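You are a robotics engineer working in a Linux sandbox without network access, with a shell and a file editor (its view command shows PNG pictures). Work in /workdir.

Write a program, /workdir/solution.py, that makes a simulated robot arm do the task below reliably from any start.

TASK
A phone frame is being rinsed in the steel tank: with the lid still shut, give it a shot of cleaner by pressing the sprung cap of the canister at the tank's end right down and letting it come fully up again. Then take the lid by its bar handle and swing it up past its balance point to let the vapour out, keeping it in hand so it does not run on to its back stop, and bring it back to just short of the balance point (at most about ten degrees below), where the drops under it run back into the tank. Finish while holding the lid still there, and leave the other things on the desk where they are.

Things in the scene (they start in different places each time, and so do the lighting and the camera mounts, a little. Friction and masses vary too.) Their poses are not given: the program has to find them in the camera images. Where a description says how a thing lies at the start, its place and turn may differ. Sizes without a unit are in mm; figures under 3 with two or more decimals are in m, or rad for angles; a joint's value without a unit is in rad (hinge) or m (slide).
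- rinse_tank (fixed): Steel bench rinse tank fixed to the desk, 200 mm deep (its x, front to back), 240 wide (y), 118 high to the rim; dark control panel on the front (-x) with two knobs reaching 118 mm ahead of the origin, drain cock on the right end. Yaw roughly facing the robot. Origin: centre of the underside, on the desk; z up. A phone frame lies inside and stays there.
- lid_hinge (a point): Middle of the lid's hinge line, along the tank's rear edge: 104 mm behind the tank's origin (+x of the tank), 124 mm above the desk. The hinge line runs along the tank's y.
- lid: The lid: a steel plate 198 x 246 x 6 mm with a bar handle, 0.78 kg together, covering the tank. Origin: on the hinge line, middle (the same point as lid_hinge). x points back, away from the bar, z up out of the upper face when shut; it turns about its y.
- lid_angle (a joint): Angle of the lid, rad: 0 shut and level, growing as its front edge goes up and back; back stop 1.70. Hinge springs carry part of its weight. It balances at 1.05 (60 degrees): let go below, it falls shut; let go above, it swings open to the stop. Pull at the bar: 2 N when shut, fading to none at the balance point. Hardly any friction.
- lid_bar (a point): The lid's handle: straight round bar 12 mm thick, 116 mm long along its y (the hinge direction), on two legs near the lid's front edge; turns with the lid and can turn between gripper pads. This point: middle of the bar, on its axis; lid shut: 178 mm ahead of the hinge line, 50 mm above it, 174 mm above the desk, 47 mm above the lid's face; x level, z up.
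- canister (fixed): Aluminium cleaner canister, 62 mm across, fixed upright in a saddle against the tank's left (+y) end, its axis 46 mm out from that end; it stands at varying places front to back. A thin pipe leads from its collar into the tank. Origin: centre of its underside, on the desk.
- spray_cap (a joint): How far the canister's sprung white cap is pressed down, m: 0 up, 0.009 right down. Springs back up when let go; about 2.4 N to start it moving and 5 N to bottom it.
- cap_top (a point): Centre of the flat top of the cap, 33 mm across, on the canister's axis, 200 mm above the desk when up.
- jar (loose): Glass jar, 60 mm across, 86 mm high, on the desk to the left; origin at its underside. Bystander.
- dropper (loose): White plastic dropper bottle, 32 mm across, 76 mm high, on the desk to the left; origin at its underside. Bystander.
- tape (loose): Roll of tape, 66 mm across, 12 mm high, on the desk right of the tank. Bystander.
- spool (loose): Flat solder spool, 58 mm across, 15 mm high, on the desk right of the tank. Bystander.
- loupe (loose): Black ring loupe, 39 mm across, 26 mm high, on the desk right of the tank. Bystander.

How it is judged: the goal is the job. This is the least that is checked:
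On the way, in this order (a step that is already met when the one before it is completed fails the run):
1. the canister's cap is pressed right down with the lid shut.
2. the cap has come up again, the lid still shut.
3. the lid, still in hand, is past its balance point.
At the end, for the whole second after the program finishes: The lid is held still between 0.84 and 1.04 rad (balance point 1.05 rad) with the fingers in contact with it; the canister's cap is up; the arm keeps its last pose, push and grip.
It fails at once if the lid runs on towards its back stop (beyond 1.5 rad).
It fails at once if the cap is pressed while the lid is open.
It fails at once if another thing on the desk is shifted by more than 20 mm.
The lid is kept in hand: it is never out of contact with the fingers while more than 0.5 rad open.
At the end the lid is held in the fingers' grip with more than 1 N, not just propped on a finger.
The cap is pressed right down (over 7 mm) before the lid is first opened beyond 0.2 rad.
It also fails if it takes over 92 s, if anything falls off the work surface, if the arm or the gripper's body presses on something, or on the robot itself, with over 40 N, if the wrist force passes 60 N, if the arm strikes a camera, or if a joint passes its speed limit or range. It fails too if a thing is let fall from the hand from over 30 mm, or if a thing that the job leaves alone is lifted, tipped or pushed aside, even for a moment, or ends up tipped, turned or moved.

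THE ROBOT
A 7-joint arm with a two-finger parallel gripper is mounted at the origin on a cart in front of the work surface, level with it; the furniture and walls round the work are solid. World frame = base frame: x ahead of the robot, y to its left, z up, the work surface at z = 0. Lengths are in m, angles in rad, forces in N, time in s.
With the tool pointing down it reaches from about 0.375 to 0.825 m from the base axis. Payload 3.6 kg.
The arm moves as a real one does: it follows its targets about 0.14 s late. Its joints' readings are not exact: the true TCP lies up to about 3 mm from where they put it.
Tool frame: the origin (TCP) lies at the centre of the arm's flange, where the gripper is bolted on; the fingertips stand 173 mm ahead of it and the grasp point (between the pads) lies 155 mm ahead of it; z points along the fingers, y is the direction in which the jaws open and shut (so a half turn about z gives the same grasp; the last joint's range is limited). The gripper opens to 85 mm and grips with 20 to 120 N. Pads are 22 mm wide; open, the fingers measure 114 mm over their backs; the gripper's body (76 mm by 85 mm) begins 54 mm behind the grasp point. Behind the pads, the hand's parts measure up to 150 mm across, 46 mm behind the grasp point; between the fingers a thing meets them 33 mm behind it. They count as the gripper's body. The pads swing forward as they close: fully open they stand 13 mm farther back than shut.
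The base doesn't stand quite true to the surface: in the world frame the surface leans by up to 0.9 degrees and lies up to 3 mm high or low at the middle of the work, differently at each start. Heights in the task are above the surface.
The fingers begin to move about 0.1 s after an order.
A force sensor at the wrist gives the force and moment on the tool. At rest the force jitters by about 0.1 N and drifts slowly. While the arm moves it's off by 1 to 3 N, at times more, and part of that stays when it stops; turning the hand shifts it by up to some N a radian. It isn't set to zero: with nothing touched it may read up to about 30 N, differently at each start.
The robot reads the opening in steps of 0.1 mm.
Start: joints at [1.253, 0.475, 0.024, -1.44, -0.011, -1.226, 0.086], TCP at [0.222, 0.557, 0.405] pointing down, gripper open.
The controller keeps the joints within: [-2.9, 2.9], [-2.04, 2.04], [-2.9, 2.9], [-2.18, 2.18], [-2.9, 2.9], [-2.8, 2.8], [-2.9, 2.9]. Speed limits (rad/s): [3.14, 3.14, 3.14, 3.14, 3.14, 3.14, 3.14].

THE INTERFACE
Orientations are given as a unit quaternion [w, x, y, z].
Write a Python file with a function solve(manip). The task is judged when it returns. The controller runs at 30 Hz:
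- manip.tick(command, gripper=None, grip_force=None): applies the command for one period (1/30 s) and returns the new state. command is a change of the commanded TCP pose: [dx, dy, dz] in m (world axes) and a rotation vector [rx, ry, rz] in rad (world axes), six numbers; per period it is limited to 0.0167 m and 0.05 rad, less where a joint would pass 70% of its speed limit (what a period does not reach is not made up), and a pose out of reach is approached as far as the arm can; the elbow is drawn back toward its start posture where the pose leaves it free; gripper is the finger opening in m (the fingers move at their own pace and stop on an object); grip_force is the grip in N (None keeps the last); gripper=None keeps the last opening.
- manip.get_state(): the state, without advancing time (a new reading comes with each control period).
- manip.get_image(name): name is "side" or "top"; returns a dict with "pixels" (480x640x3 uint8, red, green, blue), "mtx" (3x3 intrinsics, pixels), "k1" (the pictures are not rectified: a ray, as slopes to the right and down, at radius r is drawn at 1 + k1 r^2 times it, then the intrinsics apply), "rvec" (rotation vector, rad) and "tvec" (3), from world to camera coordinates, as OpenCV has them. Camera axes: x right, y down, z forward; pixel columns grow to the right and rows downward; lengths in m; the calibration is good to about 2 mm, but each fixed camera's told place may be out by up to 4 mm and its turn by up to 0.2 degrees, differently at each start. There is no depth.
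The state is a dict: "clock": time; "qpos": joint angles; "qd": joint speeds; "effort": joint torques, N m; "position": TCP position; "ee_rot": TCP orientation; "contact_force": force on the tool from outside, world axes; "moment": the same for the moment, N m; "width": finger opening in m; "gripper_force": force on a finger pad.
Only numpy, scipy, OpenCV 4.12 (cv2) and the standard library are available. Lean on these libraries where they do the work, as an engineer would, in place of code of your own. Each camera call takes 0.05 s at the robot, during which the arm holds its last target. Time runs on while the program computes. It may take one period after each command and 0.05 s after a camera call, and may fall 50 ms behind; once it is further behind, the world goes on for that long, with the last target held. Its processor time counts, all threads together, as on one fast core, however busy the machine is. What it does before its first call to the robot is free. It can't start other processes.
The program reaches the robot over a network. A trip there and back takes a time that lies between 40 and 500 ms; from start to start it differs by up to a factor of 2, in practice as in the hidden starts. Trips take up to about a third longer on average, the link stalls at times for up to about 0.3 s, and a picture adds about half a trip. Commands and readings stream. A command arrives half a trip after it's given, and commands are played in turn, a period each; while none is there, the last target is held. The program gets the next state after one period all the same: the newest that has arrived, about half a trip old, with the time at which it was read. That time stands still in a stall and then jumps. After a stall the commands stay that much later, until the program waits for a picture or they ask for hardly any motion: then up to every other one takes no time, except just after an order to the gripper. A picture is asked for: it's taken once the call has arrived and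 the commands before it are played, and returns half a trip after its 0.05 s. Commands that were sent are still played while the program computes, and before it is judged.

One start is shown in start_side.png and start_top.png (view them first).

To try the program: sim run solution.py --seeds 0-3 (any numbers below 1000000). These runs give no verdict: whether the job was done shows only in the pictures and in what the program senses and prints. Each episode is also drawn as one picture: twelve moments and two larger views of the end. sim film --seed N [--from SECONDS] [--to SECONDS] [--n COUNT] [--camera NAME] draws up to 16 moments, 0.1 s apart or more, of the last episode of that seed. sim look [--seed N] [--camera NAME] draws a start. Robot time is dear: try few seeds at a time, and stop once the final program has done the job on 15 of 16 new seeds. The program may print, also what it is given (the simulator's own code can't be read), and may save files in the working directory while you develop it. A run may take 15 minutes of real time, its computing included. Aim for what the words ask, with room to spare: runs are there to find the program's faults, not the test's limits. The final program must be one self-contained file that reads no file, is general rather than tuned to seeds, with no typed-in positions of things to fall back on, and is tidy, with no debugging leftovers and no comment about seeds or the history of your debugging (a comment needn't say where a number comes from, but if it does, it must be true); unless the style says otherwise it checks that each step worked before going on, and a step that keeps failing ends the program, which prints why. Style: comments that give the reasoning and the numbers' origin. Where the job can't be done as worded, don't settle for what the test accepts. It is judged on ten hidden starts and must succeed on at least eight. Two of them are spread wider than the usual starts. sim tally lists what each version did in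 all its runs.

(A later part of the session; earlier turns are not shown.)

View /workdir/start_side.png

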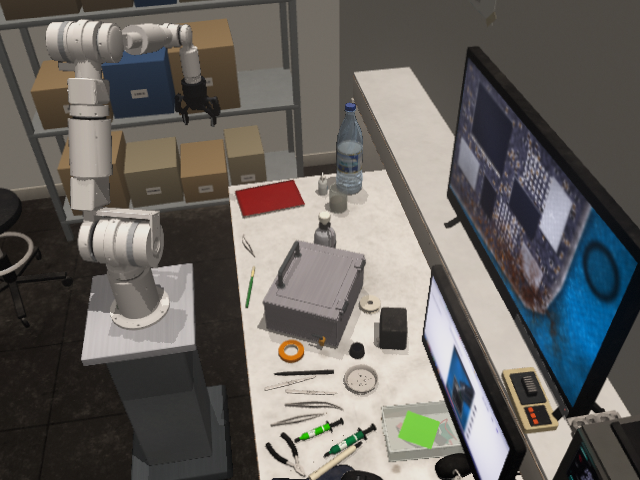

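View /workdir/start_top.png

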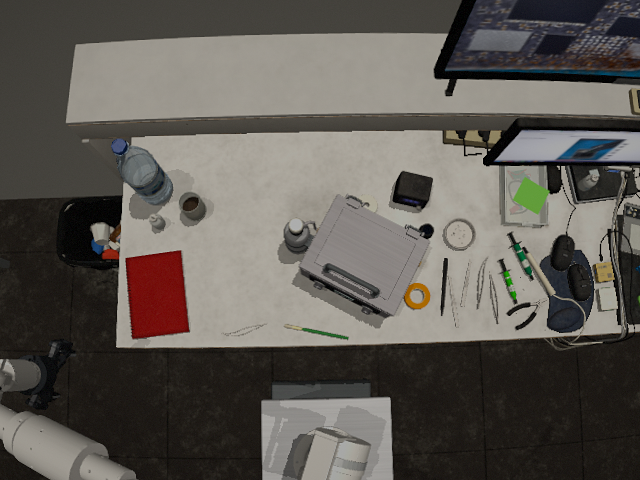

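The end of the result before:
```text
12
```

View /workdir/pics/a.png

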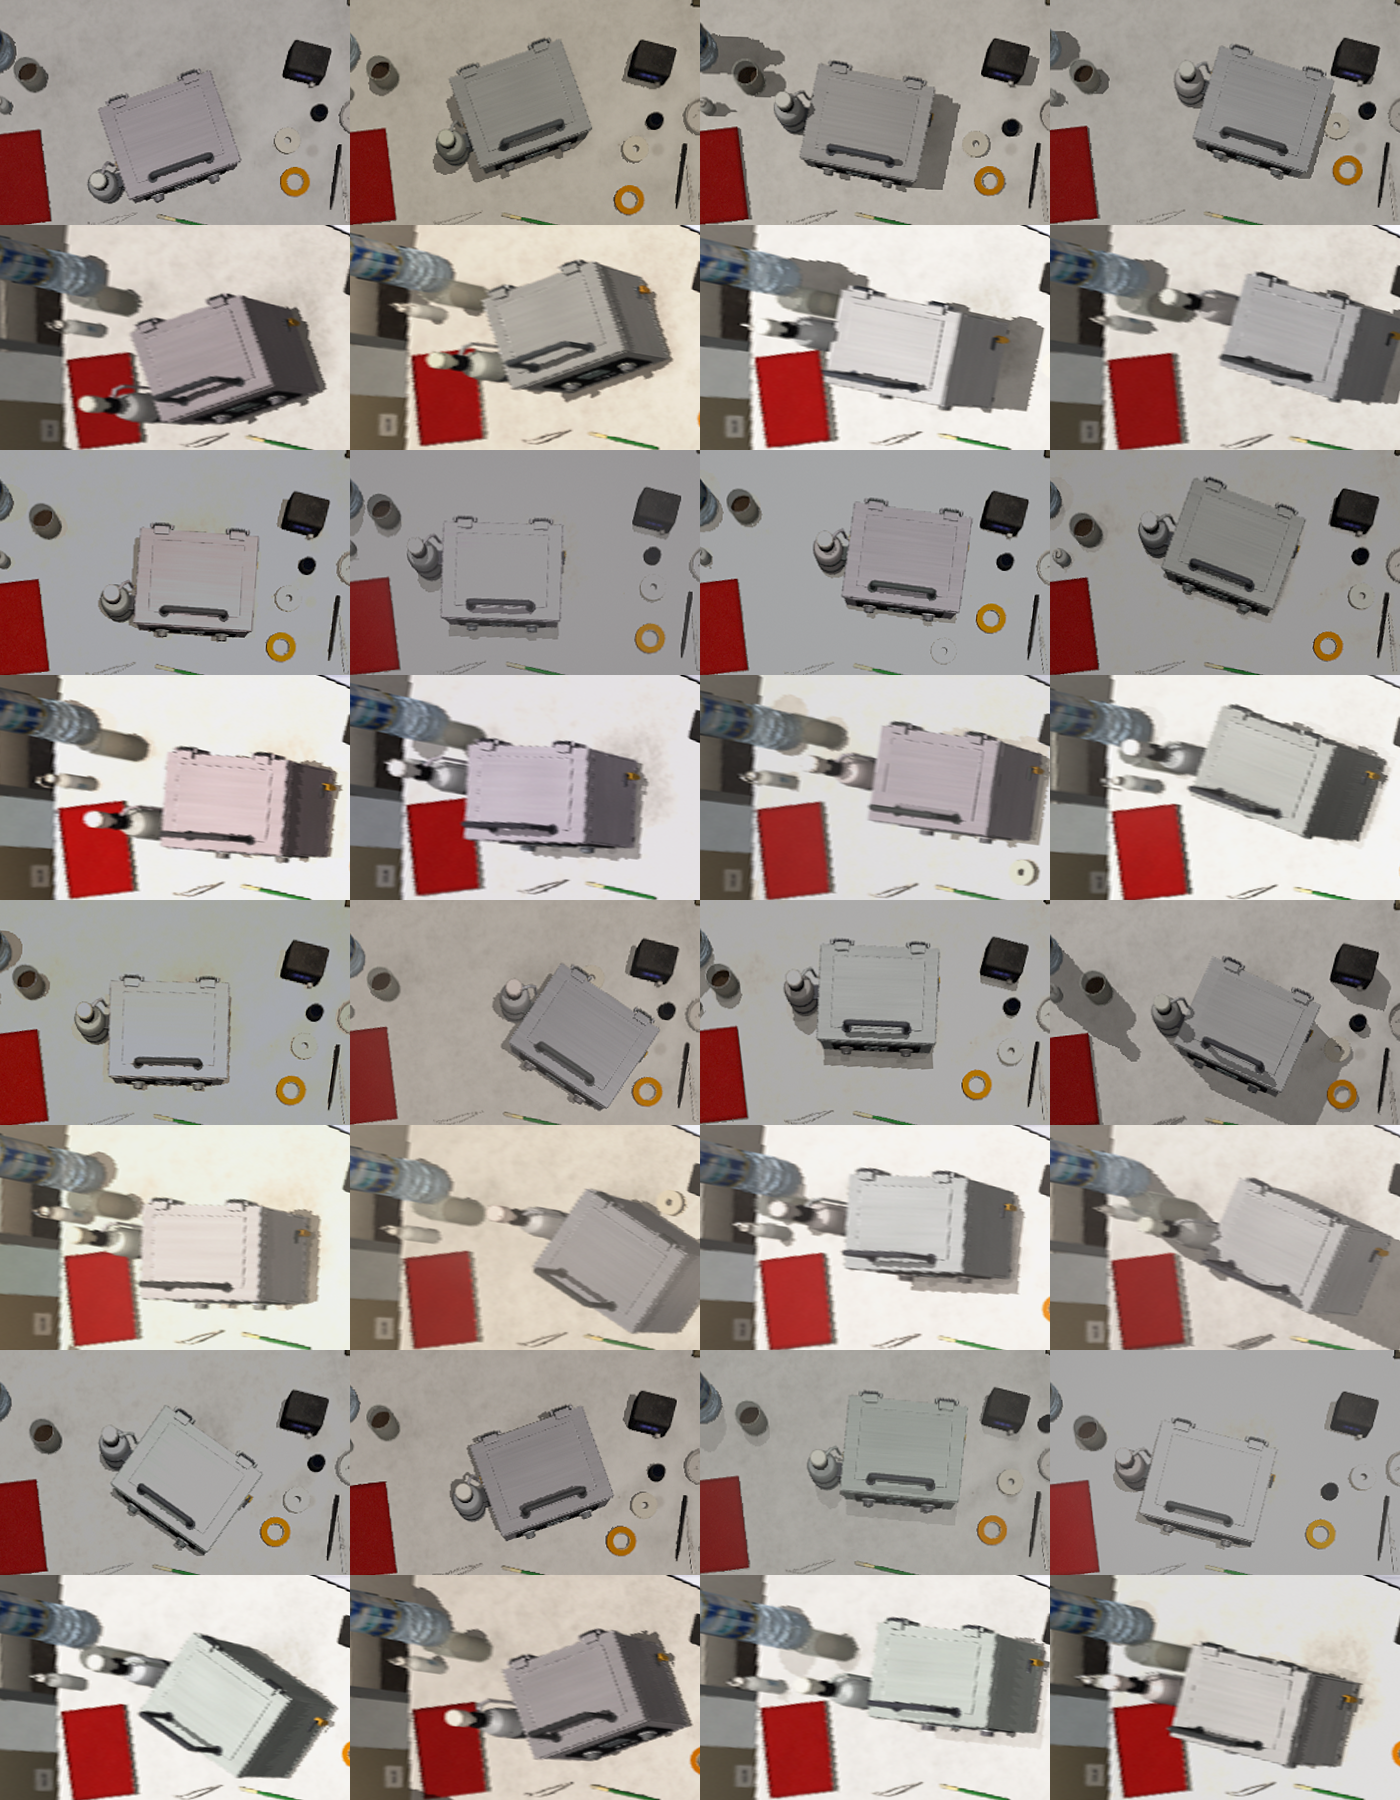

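```bash
cd /workdir; cat > vis.py <<'E'
import cv2, numpy as np
from scipy import ndimage, optimize
from scipy.spatial.transform import Rotation
BAR=np.array([-0.074,0,0.174]); LID_Z=0.127
def turn(yaw): return Rotation.from_euler('z',yaw).as_matrix()
class View:
    def __init__(s,im):
        s.im=im; s.grey=cv2.cvtColor(im['pixels'],cv2.COLOR_RGB2GRAY).astype(np.float32)
        s.R=cv2.Rodrigues(np.asarray(im['rvec'],float))[0]; s.t=np.asarray(im['tvec'],float); s.K=np.asarray(im['mtx']); s.k1=im['k1']
        s.eye=-s.R.T@s.t
    def project(s,P):
        c=P@s.R.T+s.t; n=c[...,:2]/c[...,2:]
        n=n*(1+s.k1*(n*n).sum(-1,keepdims=True))
        return n*np.diag(s.K)[:2]+s.K[:2,2]
    def sample(s,P):
        return cv2.remap(s.grey,s.project(P).astype(np.float32),None,cv2.INTER_LINEAR,borderMode=cv2.BORDER_REPLICATE)
def ridge(view,yaw,u,v):
    U,V=np.meshgrid(u,v,indexing='ij')
    P=np.dstack([U,V,0*U])@turn(yaw).T+[0.55,0,BAR[2]]
    g=np.log(view.sample(P)+10)
    core=ndimage.uniform_filter1d(g,3,0)
    r=np.minimum(np.roll(core,5,0),np.roll(core,-5,0))-core
    r=np.clip(r,-.1,.45)
    return P,g,ndimage.uniform_filter1d(r,41,1)
def coarse(top,side):
    u=np.arange(-.4,.4,.0025); best=[]
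    for yaw in np.radians(np.arange(-66,67,3)):
        P,g,r=ridge(top,yaw,u,u); _,_,r2=ridge(side,yaw,u,u)
        m=ndimage.uniform_filter(g,(37,61)); sd=np.sqrt(np.maximum(ndimage.uniform_filter(g*g,(37,61))-m*m,0))
        sc=r+0.5*ndimage.maximum_filter(r2,7)-np.roll(sd,-34,0)
        i=np.unravel_index(sc.argmax(),sc.shape)
        s2=np.where(np.linalg.norm(P-P[i],axis=2)>.0,sc,-9)
        best.append((sc[i],P[i],yaw,P,sc))
    b=max(best,key=lambda b:b[0])
    second=max(np.where(np.linalg.norm(c[3]-b[1],axis=2)>.04,c[4],-9).max() for c in best)
    return b[0],b[1],b[2],second
E
cat > t1.py <<'E'
from vis import *; import pickle,time
t=[];res=[]
for i in range(16):
    d=pickle.load(open(f'data/g{i}.pkl','rb')); top,side=View(d['top']),View(d['side'])
    t0=time.process_time(); s,p,yaw,s2=coarse(top,side); print(i,round(s,2),round(s2,2),p.round(3),np.degrees(yaw).round(),round(time.process_time()-t0,2))
    res.append((p,yaw))
    if i in(0,1,5,9,10,11):
        U,V=np.meshgrid(np.arange(.22,-.08,-.0007),np.arange(.24,-.16,-.0007),indexing='ij')
        P=np.dstack([U,V,0*U])@turn(yaw).T+p
        t.append(cv2.remap(d['top']['pixels'],top.project(P).astype('f'),None,cv2.INTER_CUBIC))
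        c=side.project(p+turn(yaw)@[.074,.05,-.03]); 
        x=cv2.resize(cv2.getRectSubPix(d['side']['pixels'],(143,108),tuple(c)),t[-1].shape[1::-1],interpolation=cv2.INTER_CUBIC); t[-1]=np.vstack([t[-1],x])
pickle.dump(res,open('coarse.pkl','wb'))
cv2.imwrite('pics/a.png',np.vstack([np.hstack(t[:3]),np.hstack(t[3:])])[:,:,::-1])
E
python3 t1.py
```

View /workdir/pics/a.png

```text
0 0.63 0.59 [0.424 0.022 0.174] 18.0 1.34
1 0.6 0.6 [0.489 0.017 0.174] 18.0 1.21
2 0.66 0.65 [0.446 0.097 0.174] -9.0 1.18
3 0.66 0.61 [ 0.468 -0.018  0.174] -18.0 1.2
4 0.66 0.58 [0.427 0.005 0.174] -6.0 1.23
5 0.63 0.53 [0.448 0.1   0.174] 0.0 1.14
6 0.66 0.54 [ 0.473 -0.008  0.174] -9.0 1.15
7 0.66 0.59 [0.505 0.064 0.174] -18.0 1.19
8 0.67 0.59 [0.426 0.067 0.174] -3.0 1.23
9 0.62 0.58 [ 0.425 -0.032  0.174] -33.0 1.14
10 0.62 0.56 [0.5   0.048 0.174] -3.0 1.16
11 0.6 0.54 [0.442 0.024 0.174] -27.0 1.18
12 0.66 0.58 [0.433 0.058 0.174] -33.0 1.18
13 0.59 0.58 [ 0.928 -0.333  0.174] -3.0 1.12
14 0.66 0.55 [ 0.492 -0.001  0.174] -6.0 1.13
15 0.67 0.59 [0.427 0.108 0.174] -12.0 1.28
```

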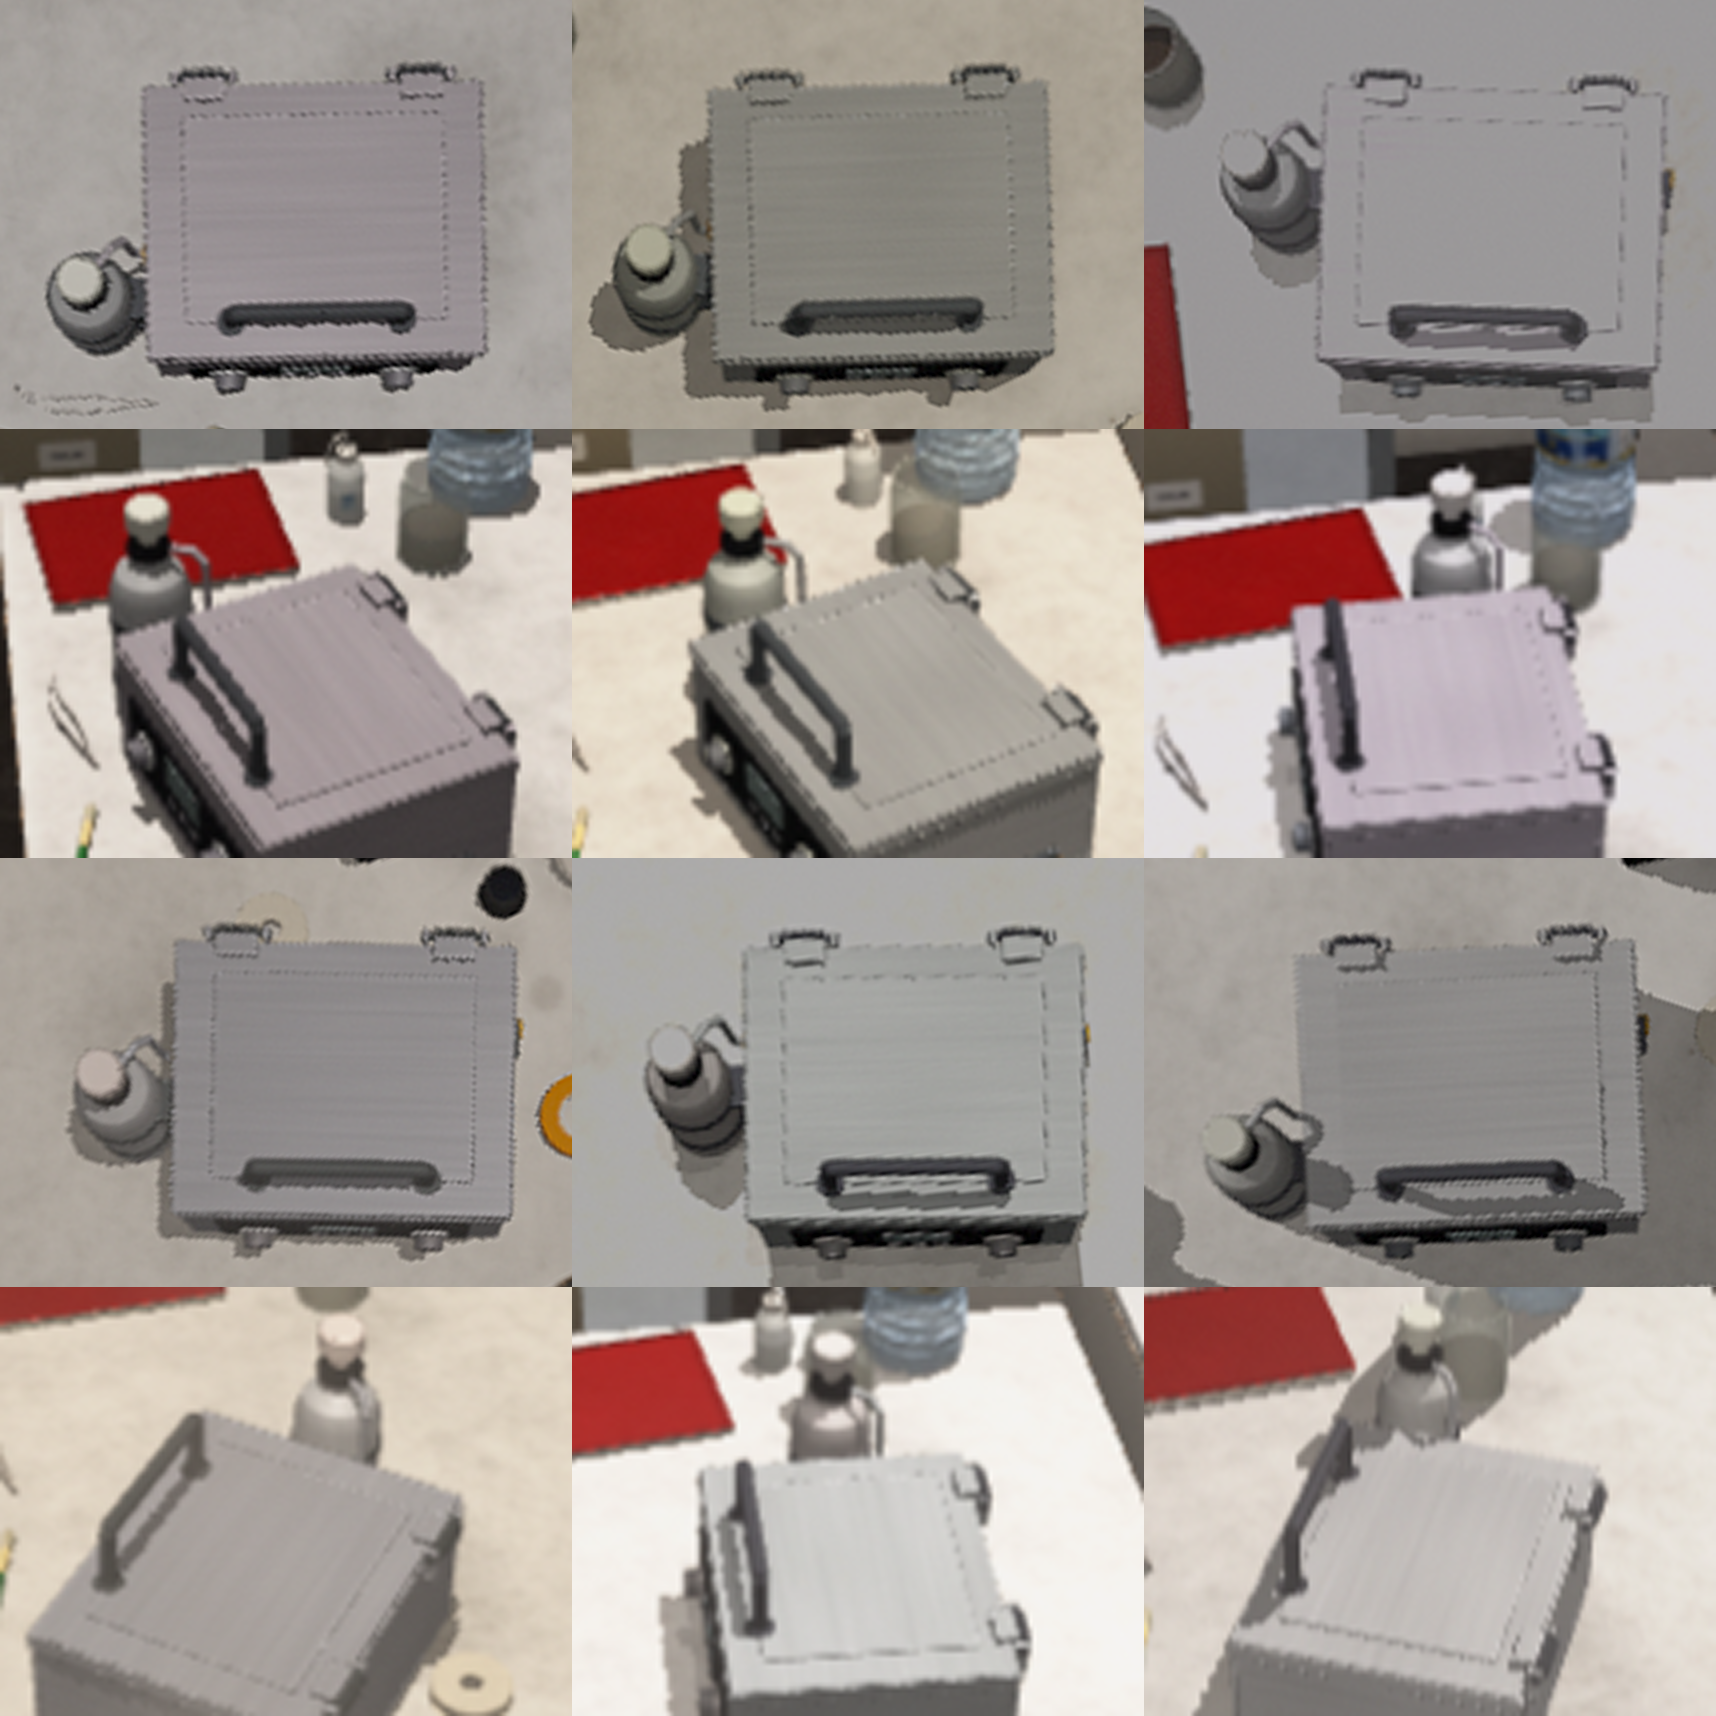

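```bash
cd /workdir; cat > vis.py <<'E'
import cv2
import numpy as np
from scipy import ndimage, optimize
from scipy.spatial.transform import Rotation

# Geometry from the task sheet, in the tank's axes, measured from the middle of the shut lid's bar.
BAR_HEIGHT = 0.174
BAR_RADIUS = 0.006
BAR_HALF = 0.058
LID_FACE = -0.047
HINGE = np.array([0.178, 0.0, -0.050])
TANK_MIDDLE_X = HINGE[0] - 0.104
CAP_Y = 0.120 + 0.046
CAP_Z = 0.200 - BAR_HEIGHT
CAP_RADIUS = 0.0165
# Measured in the camera pictures: the hinge springs' distance from the middle, and how far
# the visible part of the black collar lies below the top of the cap.
SPRING_Y = 0.076
COLLAR_DEPTH = 0.036
UP = np.array([0.0, 0.0, 1.0])


class Failure(Exception):
    """A step did not work; the message says why."""


def yaw_matrix(yaw):
    return Rotation.from_euler("z", yaw).as_matrix()


class View:
    """One camera picture with its calibration."""

    def __init__(self, image):
        self.grey = cv2.cvtColor(image["pixels"], cv2.COLOR_RGB2GRAY).astype(np.float32)
        self.rot = cv2.Rodrigues(np.asarray(image["rvec"], float))[0]
        self.shift = np.asarray(image["tvec"], float)
        self.mtx = np.asarray(image["mtx"], float)
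        self.k1 = float(image["k1"])
        self.eye = -self.rot.T @ self.shift

    def project(self, points):
        # Written out because cv2.projectPoints also builds a Jacobian, too slow for whole grids.
        cam = points @ self.rot.T + self.shift
        slopes = cam[..., :2] / cam[..., 2:]
        slopes *= 1 + self.k1 * (slopes ** 2).sum(-1, keepdims=True)
        return slopes * np.diag(self.mtx)[:2] + self.mtx[:2, 2]

    def log_grey(self, points):
        """Log brightness at a 2-D array of world points: its differences ignore the lighting."""
        pixels = self.project(points).astype(np.float32)
        return np.log(10 + cv2.remap(self.grey, pixels, None, cv2.INTER_LINEAR,
                                     borderMode=cv2.BORDER_REPLICATE))


def dark_stripe(grey, length):
    """How much darker a level stripe is than both its sides, on a grid of 2.5 mm."""
    core = ndimage.uniform_filter1d(grey, 3, axis=0)
    contrast = np.minimum(np.roll(core, 5, 0), np.roll(core, -5, 0)) - core
    # Clipped, so that a short pitch-black thing cannot outdo the long grey bar.
    return ndimage.uniform_filter1d(np.clip(contrast, -0.1, 0.45), length, axis=1)


def search_bar(top, side):
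    """Rough place and yaw of the bar, searched over the arm's reach in front of the robot.

    The bar is a dark stripe that both cameras see at its known height, with a plain lid
    behind it and the two dark hinge springs behind that.
    """
    step = 0.0025
    u, v = np.meshgrid(np.arange(-0.3, 0.45, step), np.arange(-0.42, 0.42, step), indexing="ij")
    best = (-np.inf, None, None)
    for yaw in np.radians(np.arange(-66, 67, 3)):
        rot = yaw_matrix(yaw)
        grid = np.dstack([u, v, 0 * u]) @ rot.T + [0.5, 0.0, BAR_HEIGHT]
        score = dark_stripe(top.log_grey(grid), 41)
        # The maximum filters allow for the cameras' disagreement and the coarse yaw steps.
        score += 0.5 * ndimage.maximum_filter(dark_stripe(side.log_grey(grid), 41), 7)
        lid = top.log_grey(grid + rot @ [0.5 * HINGE[0], 0.0, LID_FACE])
        mean, square = (ndimage.uniform_filter(g, (37, 61)) for g in (lid, lid ** 2))
        score -= np.sqrt(np.maximum(square - mean ** 2, 0))
        springs = ndimage.maximum_filter(dark_stripe(top.log_grey(grid + rot @ HINGE), 11), 5)
        apart = round(SPRING_Y / step)
        score += np.minimum(np.roll(springs, apart, 1), np.roll(springs, -apart, 1))
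        score[(np.hypot(grid[..., 0], grid[..., 1]) > 0.8) | (grid[..., 0] < 0.25)] = -np.inf
        DBG.append((grid,score))
        peak = np.unravel_index(score.argmax(), score.shape)
        if score[peak] > best[0]:
            best = (score[peak], grid[peak], yaw)
    return best
DBG=[]

def handle_match(view, bar, yaw):
    """Returns a function of (bar, yaw): the picture's correlation with a drawn dark handle."""
    corners = np.array([[0, -BAR_HALF, LID_FACE], [0, -BAR_HALF, 0],
                        [0, BAR_HALF, 0], [0, BAR_HALF, LID_FACE]])
    radius = BAR_RADIUS * view.mtx[0, 0] / np.linalg.norm(bar - view.eye)

    def distance(pixels, bar, yaw):
        ends = view.project(corners @ yaw_matrix(yaw).T + bar)
        offset, along = pixels[:, None] - ends[:-1], np.diff(ends, axis=0)
        share = np.clip((offset * along).sum(-1) / (along ** 2).sum(-1), 0, 1)
        return np.linalg.norm(offset - share[..., None] * along, axis=-1).min(1)

    pixels = np.mgrid[-60:61, -60:61].reshape(2, -1).T + view.project(bar).astype(int)
    pixels = pixels[distance(pixels, bar, yaw) < radius + 5]
    grey = ndimage.map_coordinates(view.grey, pixels.T[::-1], order=0, mode="nearest")
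    # Shadows on the lid are lighter than the handle: flattening the light end mutes them.
    dark, light = np.percentile(grey, [12, 80])
    grey = np.clip(grey, dark, dark + CLIP * (light - dark))

    def match(bar, yaw):
        return np.corrcoef(np.tanh((distance(pixels, bar, yaw) - radius) / 0.7), grey)[0, 1]
    return match
CLIP=0.6

def maximise(function, count, step):
    simplex = np.vstack([np.zeros(count), step * np.eye(count)])
    result = optimize.minimize(lambda x: -function(x), np.zeros(count), method="Nelder-Mead",
                               options={"initial_simplex": simplex, "xatol": 5e-5, "fatol": 1e-4})
    return result.x, -result.fun


def fit_handle(view, bar, yaw):
    """Refines place (at the known height) and yaw in one picture; also gives the correlation."""
    for _ in range(2):
        match = handle_match(view, bar, yaw)
        (dx, dy, tip), quality = maximise(
            lambda x: match(bar + [x[0], x[1], 0], yaw + x[2] / BAR_HALF), 3, 0.003)
        bar, yaw = bar + [dx, dy, 0], yaw + tip / BAR_HALF
    return bar, yaw, quality


def cap_outline(top, centres):
    """How well a light disc of the cap's size stands out at each of the centres."""
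    angles = np.linspace(0, 2 * np.pi, 36, endpoint=False)
    ring = np.column_stack([np.cos(angles), np.sin(angles), 0 * angles])
    inner, rim, outer = (top.log_grey(centres[:, None] + r * ring)
                         for r in (0.5 * CAP_RADIUS, CAP_RADIUS - 0.002, CAP_RADIUS + 0.002))
    return np.clip(rim - outer, -0.3, 0.3).mean(1) - np.hstack([inner, rim]).std(1)


def cap_over_collar(side, centres):
    """How much darker the collar's place is than the cap above it and the shoulder below."""
    towards = (side.eye - centres.mean(0)) * [1, 1, 0]
    towards /= np.linalg.norm(towards)
    row = np.linspace(-0.013, 0.013, 9)[:, None] * np.cross(UP, towards) + CAP_RADIUS * towards
    cap, collar, shoulder = (side.log_grey(centres[:, None] + row - depth * UP).mean(1)
                             for depth in (0.0, COLLAR_DEPTH, COLLAR_DEPTH + 0.03))
    return np.minimum(cap, shoulder) - collar
E
cat > t1.py <<'E'
from vis import *; import pickle,time,vis
t=[];res=[]
for i in range(16):
    d=pickle.load(open(f'data/g{i}.pkl','rb')); top,side=View(d['top']),View(d['side'])
    DBG.clear();t0=time.process_time(); s,p,yaw=search_bar(top,side)
    s2=max(np.where(np.linalg.norm(g-p,axis=2)>.04,c,-9).max() for g,c in DBG)
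    p,yaw,q=fit_handle(top,p,yaw); p2,y2,q2=fit_handle(side,p,yaw)
    R=yaw_matrix(yaw)
    xs=np.arange(-.1,.1,.001)+TANK_MIDDLE_X; ys=np.arange(-.008,.0081,.001)
    X,Y=np.meshgrid(xs,ys,indexing='ij'); L=np.column_stack([X.ravel(),Y.ravel()+CAP_Y,0*X.ravel()+CAP_Z])
    a=cap_outline(top,L@R.T+p); b=cap_over_collar(side,L@yaw_matrix(y2).T+p2)
    print(i,'%.2f %.2f'%(s,s2),p.round(3),'%.1f dyaw %.2f q %.2f %.2f'%(np.degrees(yaw),np.degrees(y2-yaw),q,q2),((p2-p)*1e3).round(1)[:2],'cap',L[a.argmax()][:2].round(3),'%.2f/%.2f'%(a.max(),a[abs(L[:,0]-L[a.argmax(),0])>.012].max()),L[b.argmax()][:2].round(3),'%.2f/%.2f'%(b.max(),b[abs(L[:,0]-L[b.argmax(),0])>.025].max()),round(time.process_time()-t0,2))
    U,V=np.meshgrid(np.arange(.22,-.06,-.0008),np.arange(.22,-.14,-.0008),indexing='ij')
    P=np.dstack([U,V,0*U+LID_FACE])@R.T+p
    im=cv2.remap(d['top']['pixels'],top.project(P).astype('f'),None,cv2.INTER_CUBIC)
    def px(W):
        W=top.eye+(W-top.eye)*(top.eye[2]-.127)/(top.eye[2]-W[2]); l=R.T@(W-p); return (int(round((.22-l[1])/.0008)),int(round((.22-l[0])/.0008)))
    for l in([0,.058,0],[0,-.058,0],HINGE+[0,.076,0],HINGE-[0,.076,0],L[a.argmax()],[-.024,.123,LID_FACE],[-.024,-.123,LID_FACE],[.174,.123,LID_FACE],[.174,-.123,LID_FACE]): cv2.circle(im,px(R@l+p),2,(255,0,0),-1)
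    t.append(im)
cv2.imwrite('pics/a.png',np.vstack([np.hstack(t[i:i+4]) for i in range(0,16,4)])[:,:,::-1])
E
python3 t1.py
```

View /workdir/pics/a.png

```text
0 1.02 0.55 [0.419 0.039 0.174] 18.9 dyaw 0.44 q 0.86 0.75 [  4.5 -10.3] cap [0.022 0.165] 0.08/0.06 [0.026 0.173] 2.14/0.39 1.98
1 0.85 0.49 [0.485 0.037 0.174] 19.7 dyaw 0.90 q 0.73 0.85 [  8.  -11.9] cap [0.044 0.163] 0.07/0.06 [0.05  0.174] 2.09/0.59 1.61
2 1.10 0.65 [0.444 0.082 0.174] -11.6 dyaw 0.87 q 0.84 0.84 [-1.7 -8.6] cap [0.069 0.168] 0.11/0.06 [0.015 0.158] 0.39/0.17 1.61
3 1.09 0.55 [ 0.473 -0.008  0.174] -16.6 dyaw 0.49 q 0.81 0.88 [-3.6 -2.6] cap [0.09  0.168] 0.06/0.03 [0.086 0.174] 1.44/0.01 1.57
4 1.11 0.62 [0.429 0.013 0.174] -4.4 dyaw 0.78 q 0.87 0.87 [ 1.  -2.1] cap [0.019 0.164] 0.14/0.04 [0.019 0.174] 2.12/0.31 1.6
5 1.07 0.55 [0.446 0.102 0.174] -1.4 dyaw -0.58 q 0.82 0.75 [3.9 6.1] cap [0.043 0.174] 0.07/0.06 [0.103 0.173] 2.11/0.30 1.58
6 1.08 0.56 [ 0.475 -0.005  0.174] -8.0 dyaw -0.09 q 0.83 0.94 [ 1.7 -3.2] cap [0.069 0.166] 0.09/0.04 [0.068 0.174] 1.21/0.10 1.59
7 1.04 0.58 [0.504 0.06  0.174] -19.9 dyaw 0.57 q 0.77 0.86 [-0.7 -5.1] cap [0.047 0.167] 0.09/0.05 [0.04  0.174] 1.05/0.52 1.56
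8 1.12 0.67 [0.428 0.065 0.174] -1.2 dyaw 0.26 q 0.85 0.91 [  3.3 -12.1] cap [0.093 0.166] 0.06/0.04 [0.093 0.174] 1.29/0.17 1.68
9 1.01 0.47 [ 0.428 -0.03   0.174] -33.6 dyaw -1.05 q 0.80 0.85 [-1.9  4.6] cap [0.062 0.164] 0.11/0.04 [0.054 0.174] 0.88/0.12 1.65
10 1.05 0.49 [0.503 0.048 0.174] -2.2 dyaw -0.04 q 0.79 0.86 [-11.2  -1.1] cap [0.081 0.168] 0.05/0.03 [0.078 0.174] 1.34/0.40 1.64
11 1.02 0.45 [0.446 0.034 0.174] -24.2 dyaw -0.94 q 0.85 0.85 [ 5.4 -0.4] cap [0.029 0.17 ] 0.07/0.03 [0.021 0.174] 0.79/0.30 1.59
12 1.08 0.59 [0.443 0.07  0.174] -35.1 dyaw -0.99 q 0.90 0.90 [-4.7 -4.4] cap [-0.004  0.172] 0.05/0.04 [0.036 0.174] 1.87/0.34 1.59
13 1.02 0.64 [ 0.453 -0.007  0.174] 19.3 dyaw 1.08 q 0.80 0.86 [ -2.  -14.7] cap [0.068 0.166] 0.22/0.06 [0.078 0.174] 2.04/0.63 1.59
14 1.08 0.54 [ 0.493 -0.001  0.174] -5.6 dyaw 0.42 q 0.84 0.90 [-3.5 -1.5] cap [0.022 0.166] 0.07/0.02 [0.022 0.173] 2.06/0.29 1.54
15 1.10 0.62 [0.428 0.105 0.174] -13.8 dyaw 0.02 q 0.89 0.73 [ 0.6 -8.2] cap [0.067 0.164] 0.09/0.03 [0.063 0.174] 1.86/0.03 1.57
```

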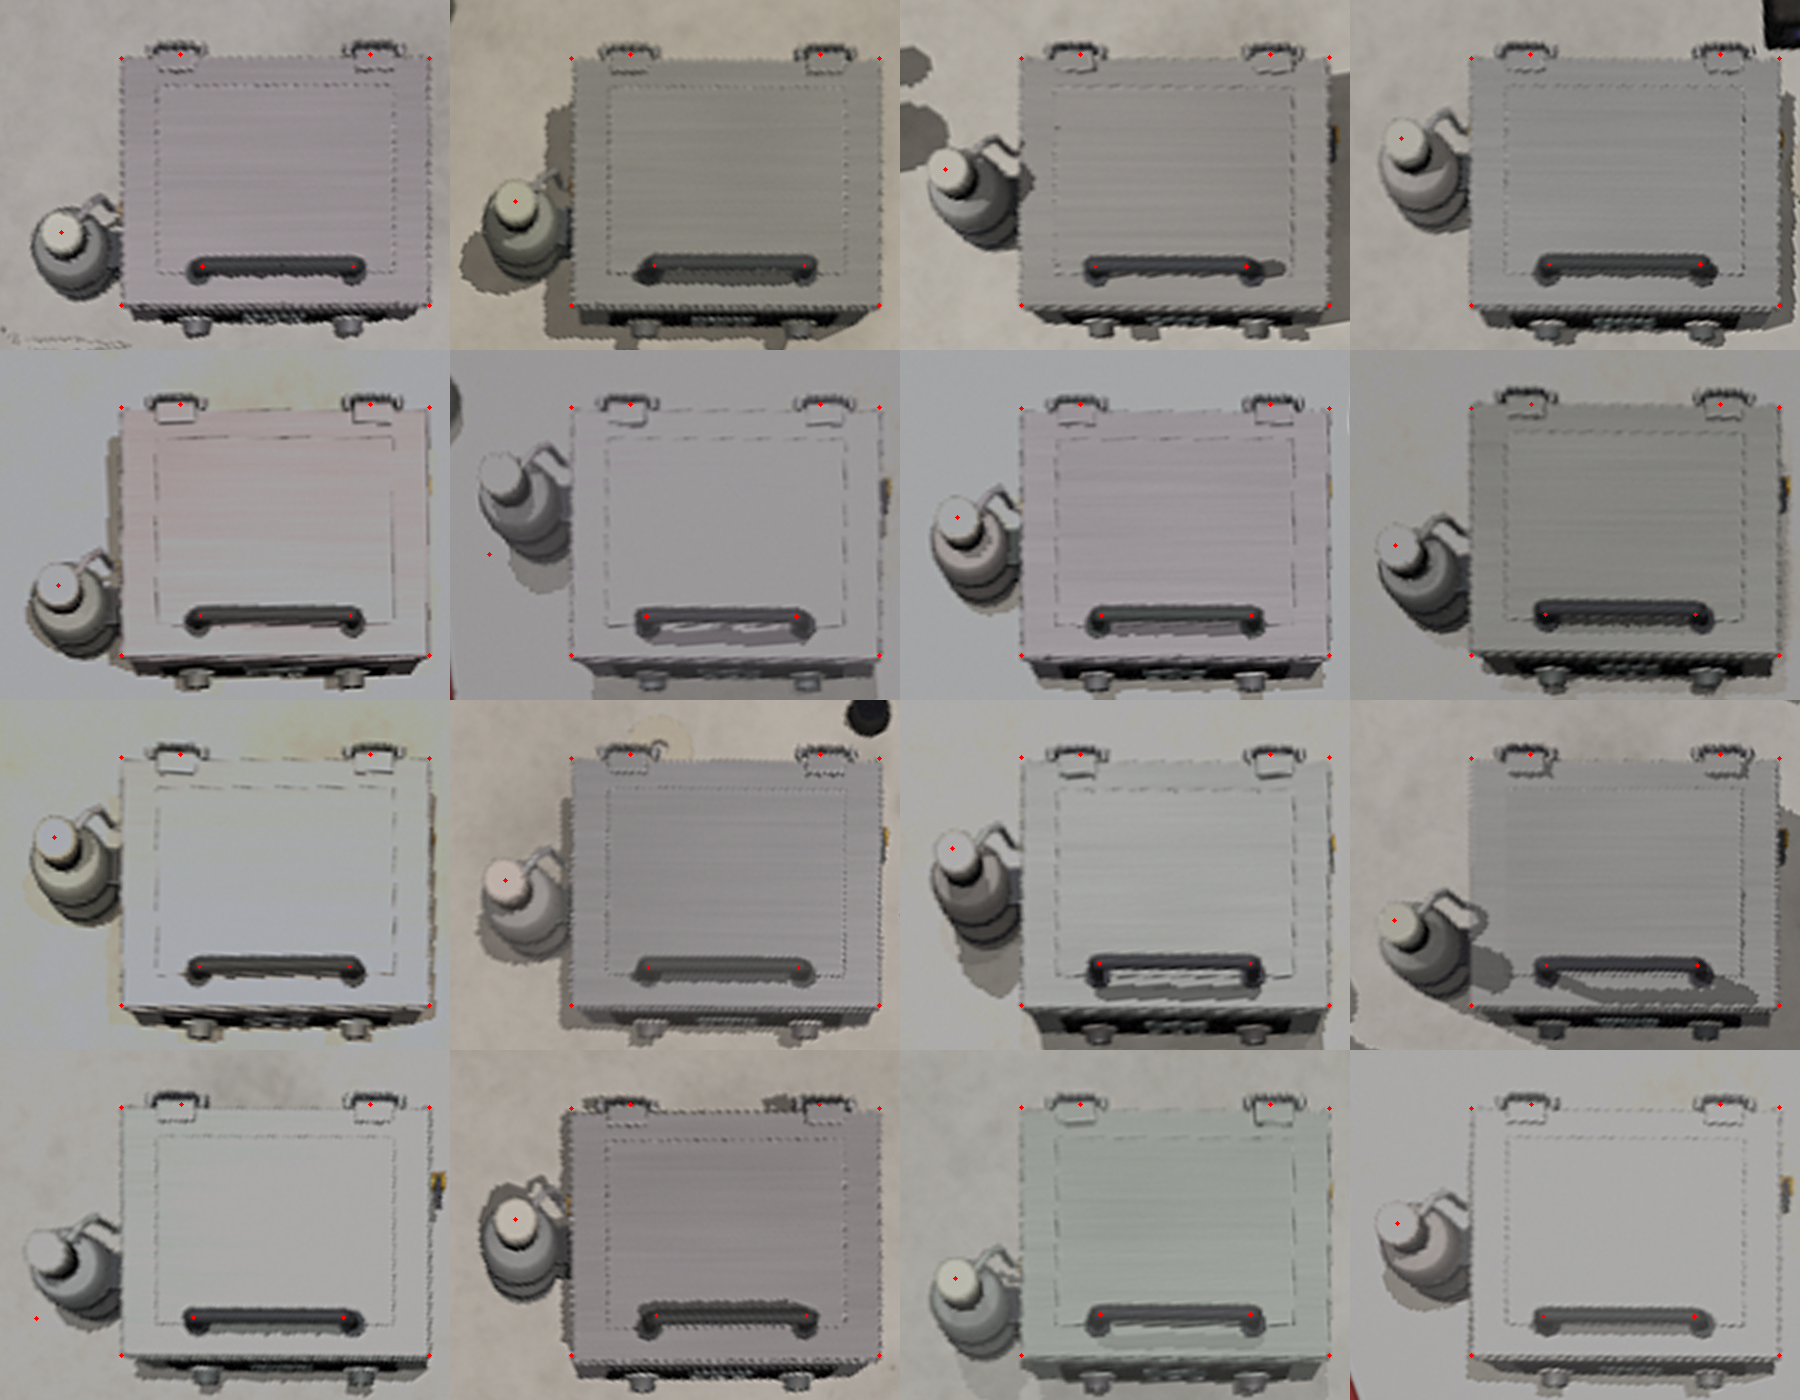

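```bash
cd /workdir; python3 - <<'E'
s=open('vis.py').read()
s=s[:s.index('def cap_outline')]+'''def cap_outline(top, centres):
    """How well a plain light disc with a darker outline stands out at each of the centres."""
    angles = np.linspace(0, 2 * np.pi, 36, endpoint=False)
    ring = np.column_stack([np.cos(angles), np.sin(angles), 0 * angles])
    inside, outline = (np.array([top.log_grey(centres[:, None] + share * CAP_RADIUS * ring)
                                 for share in shares])
                       for shares in ((0.25, 0.55, 0.8), (1.0, 1.1, 1.2)))
    contrast = inside.mean((0, 2))[:, None] - outline.min(0)
    return np.clip(contrast, 0, 0.4).mean(1) - 2 * inside.std((0, 2))


def cap_over_collar(side, centres):
    """How much darker the collar's place is than the cap above it and the shoulder below."""
    towards = (side.eye - centres.mean(0)) * [1, 1, 0]
    towards /= np.linalg.norm(towards)
    row = np.linspace(-0.015, 0.015, 11)[:, None] * np.cross(UP, towards)
    cap, collar, shoulder = (side.log_grey(centres[:, None] + row - depth * UP).mean(1)
                             for depth in (0.0, COLLAR_DEPTH, 2 * COLLAR_DEPTH))
    return 0.5 * (cap + shoulder) - collar
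'''
open('vis.py','w').write(s.replace('COLLAR_DEPTH = 0.036','COLLAR_DEPTH = 0.040'))
s=open('t1.py').read()
s=s.replace("ys=np.arange(-.008,.0081,.001)","ys=np.arange(-.012,.0121,.001)")
open('t1.py','w').write(s)
E
python3 t1.py
```

View /workdir/pics/a.png

```text
0 1.02 0.55 [0.419 0.039 0.174] 18.9 dyaw 0.44 q 0.86 0.75 [  4.5 -10.3] cap [0.023 0.165] 0.26/0.09 [0.021 0.167] 2.02/0.63 2.08
1 0.85 0.49 [0.485 0.037 0.174] 19.7 dyaw 0.90 q 0.73 0.85 [  8.  -11.9] cap [0.045 0.163] 0.24/0.10 [0.045 0.168] 1.96/0.79 1.7
2 1.10 0.65 [0.444 0.082 0.174] -11.6 dyaw 0.87 q 0.84 0.84 [-1.7 -8.6] cap [0.07  0.168] 0.27/0.11 [0.069 0.178] 1.66/0.49 1.73
3 1.09 0.55 [ 0.473 -0.008  0.174] -16.6 dyaw 0.49 q 0.81 0.88 [-3.6 -2.6] cap [0.089 0.167] 0.18/0.07 [0.085 0.174] 1.81/0.60 1.7
4 1.11 0.62 [0.429 0.013 0.174] -4.4 dyaw 0.78 q 0.87 0.87 [ 1.  -2.1] cap [0.019 0.164] 0.28/0.07 [0.017 0.173] 1.91/1.02 1.71
5 1.07 0.55 [0.446 0.102 0.174] -1.4 dyaw -0.58 q 0.82 0.75 [3.9 6.1] cap [0.104 0.166] 0.19/0.11 [0.104 0.17 ] 1.83/0.42 1.69
6 1.08 0.56 [ 0.475 -0.005  0.174] -8.0 dyaw -0.09 q 0.83 0.94 [ 1.7 -3.2] cap [0.068 0.166] 0.21/0.08 [0.067 0.173] 1.29/0.54 1.66
7 1.04 0.58 [0.504 0.06  0.174] -19.9 dyaw 0.57 q 0.77 0.86 [-0.7 -5.1] cap [0.046 0.166] 0.20/0.09 [0.04  0.178] 1.19/0.57 1.7
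8 1.12 0.67 [0.428 0.065 0.174] -1.2 dyaw 0.26 q 0.85 0.91 [  3.3 -12.1] cap [0.093 0.166] 0.22/0.07 [0.092 0.171] 1.26/0.40 1.69
9 1.01 0.47 [ 0.428 -0.03   0.174] -33.6 dyaw -1.05 q 0.80 0.85 [-1.9  4.6] cap [0.062 0.165] 0.23/0.06 [0.057 0.169] 0.89/0.19 1.71
10 1.05 0.49 [0.503 0.048 0.174] -2.2 dyaw -0.04 q 0.79 0.86 [-11.2  -1.1] cap [0.079 0.166] 0.17/0.07 [0.079 0.173] 1.24/0.67 1.71
11 1.02 0.45 [0.446 0.034 0.174] -24.2 dyaw -0.94 q 0.85 0.85 [ 5.4 -0.4] cap [0.028 0.169] 0.15/0.08 [0.023 0.171] 1.02/0.33 1.74
12 1.08 0.59 [0.443 0.07  0.174] -35.1 dyaw -0.99 q 0.90 0.90 [-4.7 -4.4] cap [0.047 0.166] 0.17/0.09 [0.041 0.17 ] 2.02/0.50 1.76
13 1.02 0.64 [ 0.453 -0.007  0.174] 19.3 dyaw 1.08 q 0.80 0.86 [ -2.  -14.7] cap [0.068 0.166] 0.36/0.10 [0.074 0.169] 2.01/0.92 1.76
14 1.08 0.54 [ 0.493 -0.001  0.174] -5.6 dyaw 0.42 q 0.84 0.90 [-3.5 -1.5] cap [0.022 0.166] 0.23/0.04 [0.02  0.171] 1.85/0.81 1.74
15 1.10 0.62 [0.428 0.105 0.174] -13.8 dyaw 0.02 q 0.89 0.73 [ 0.6 -8.2] cap [0.067 0.164] 0.21/0.04 [0.065 0.173] 1.71/0.48 1.76
```

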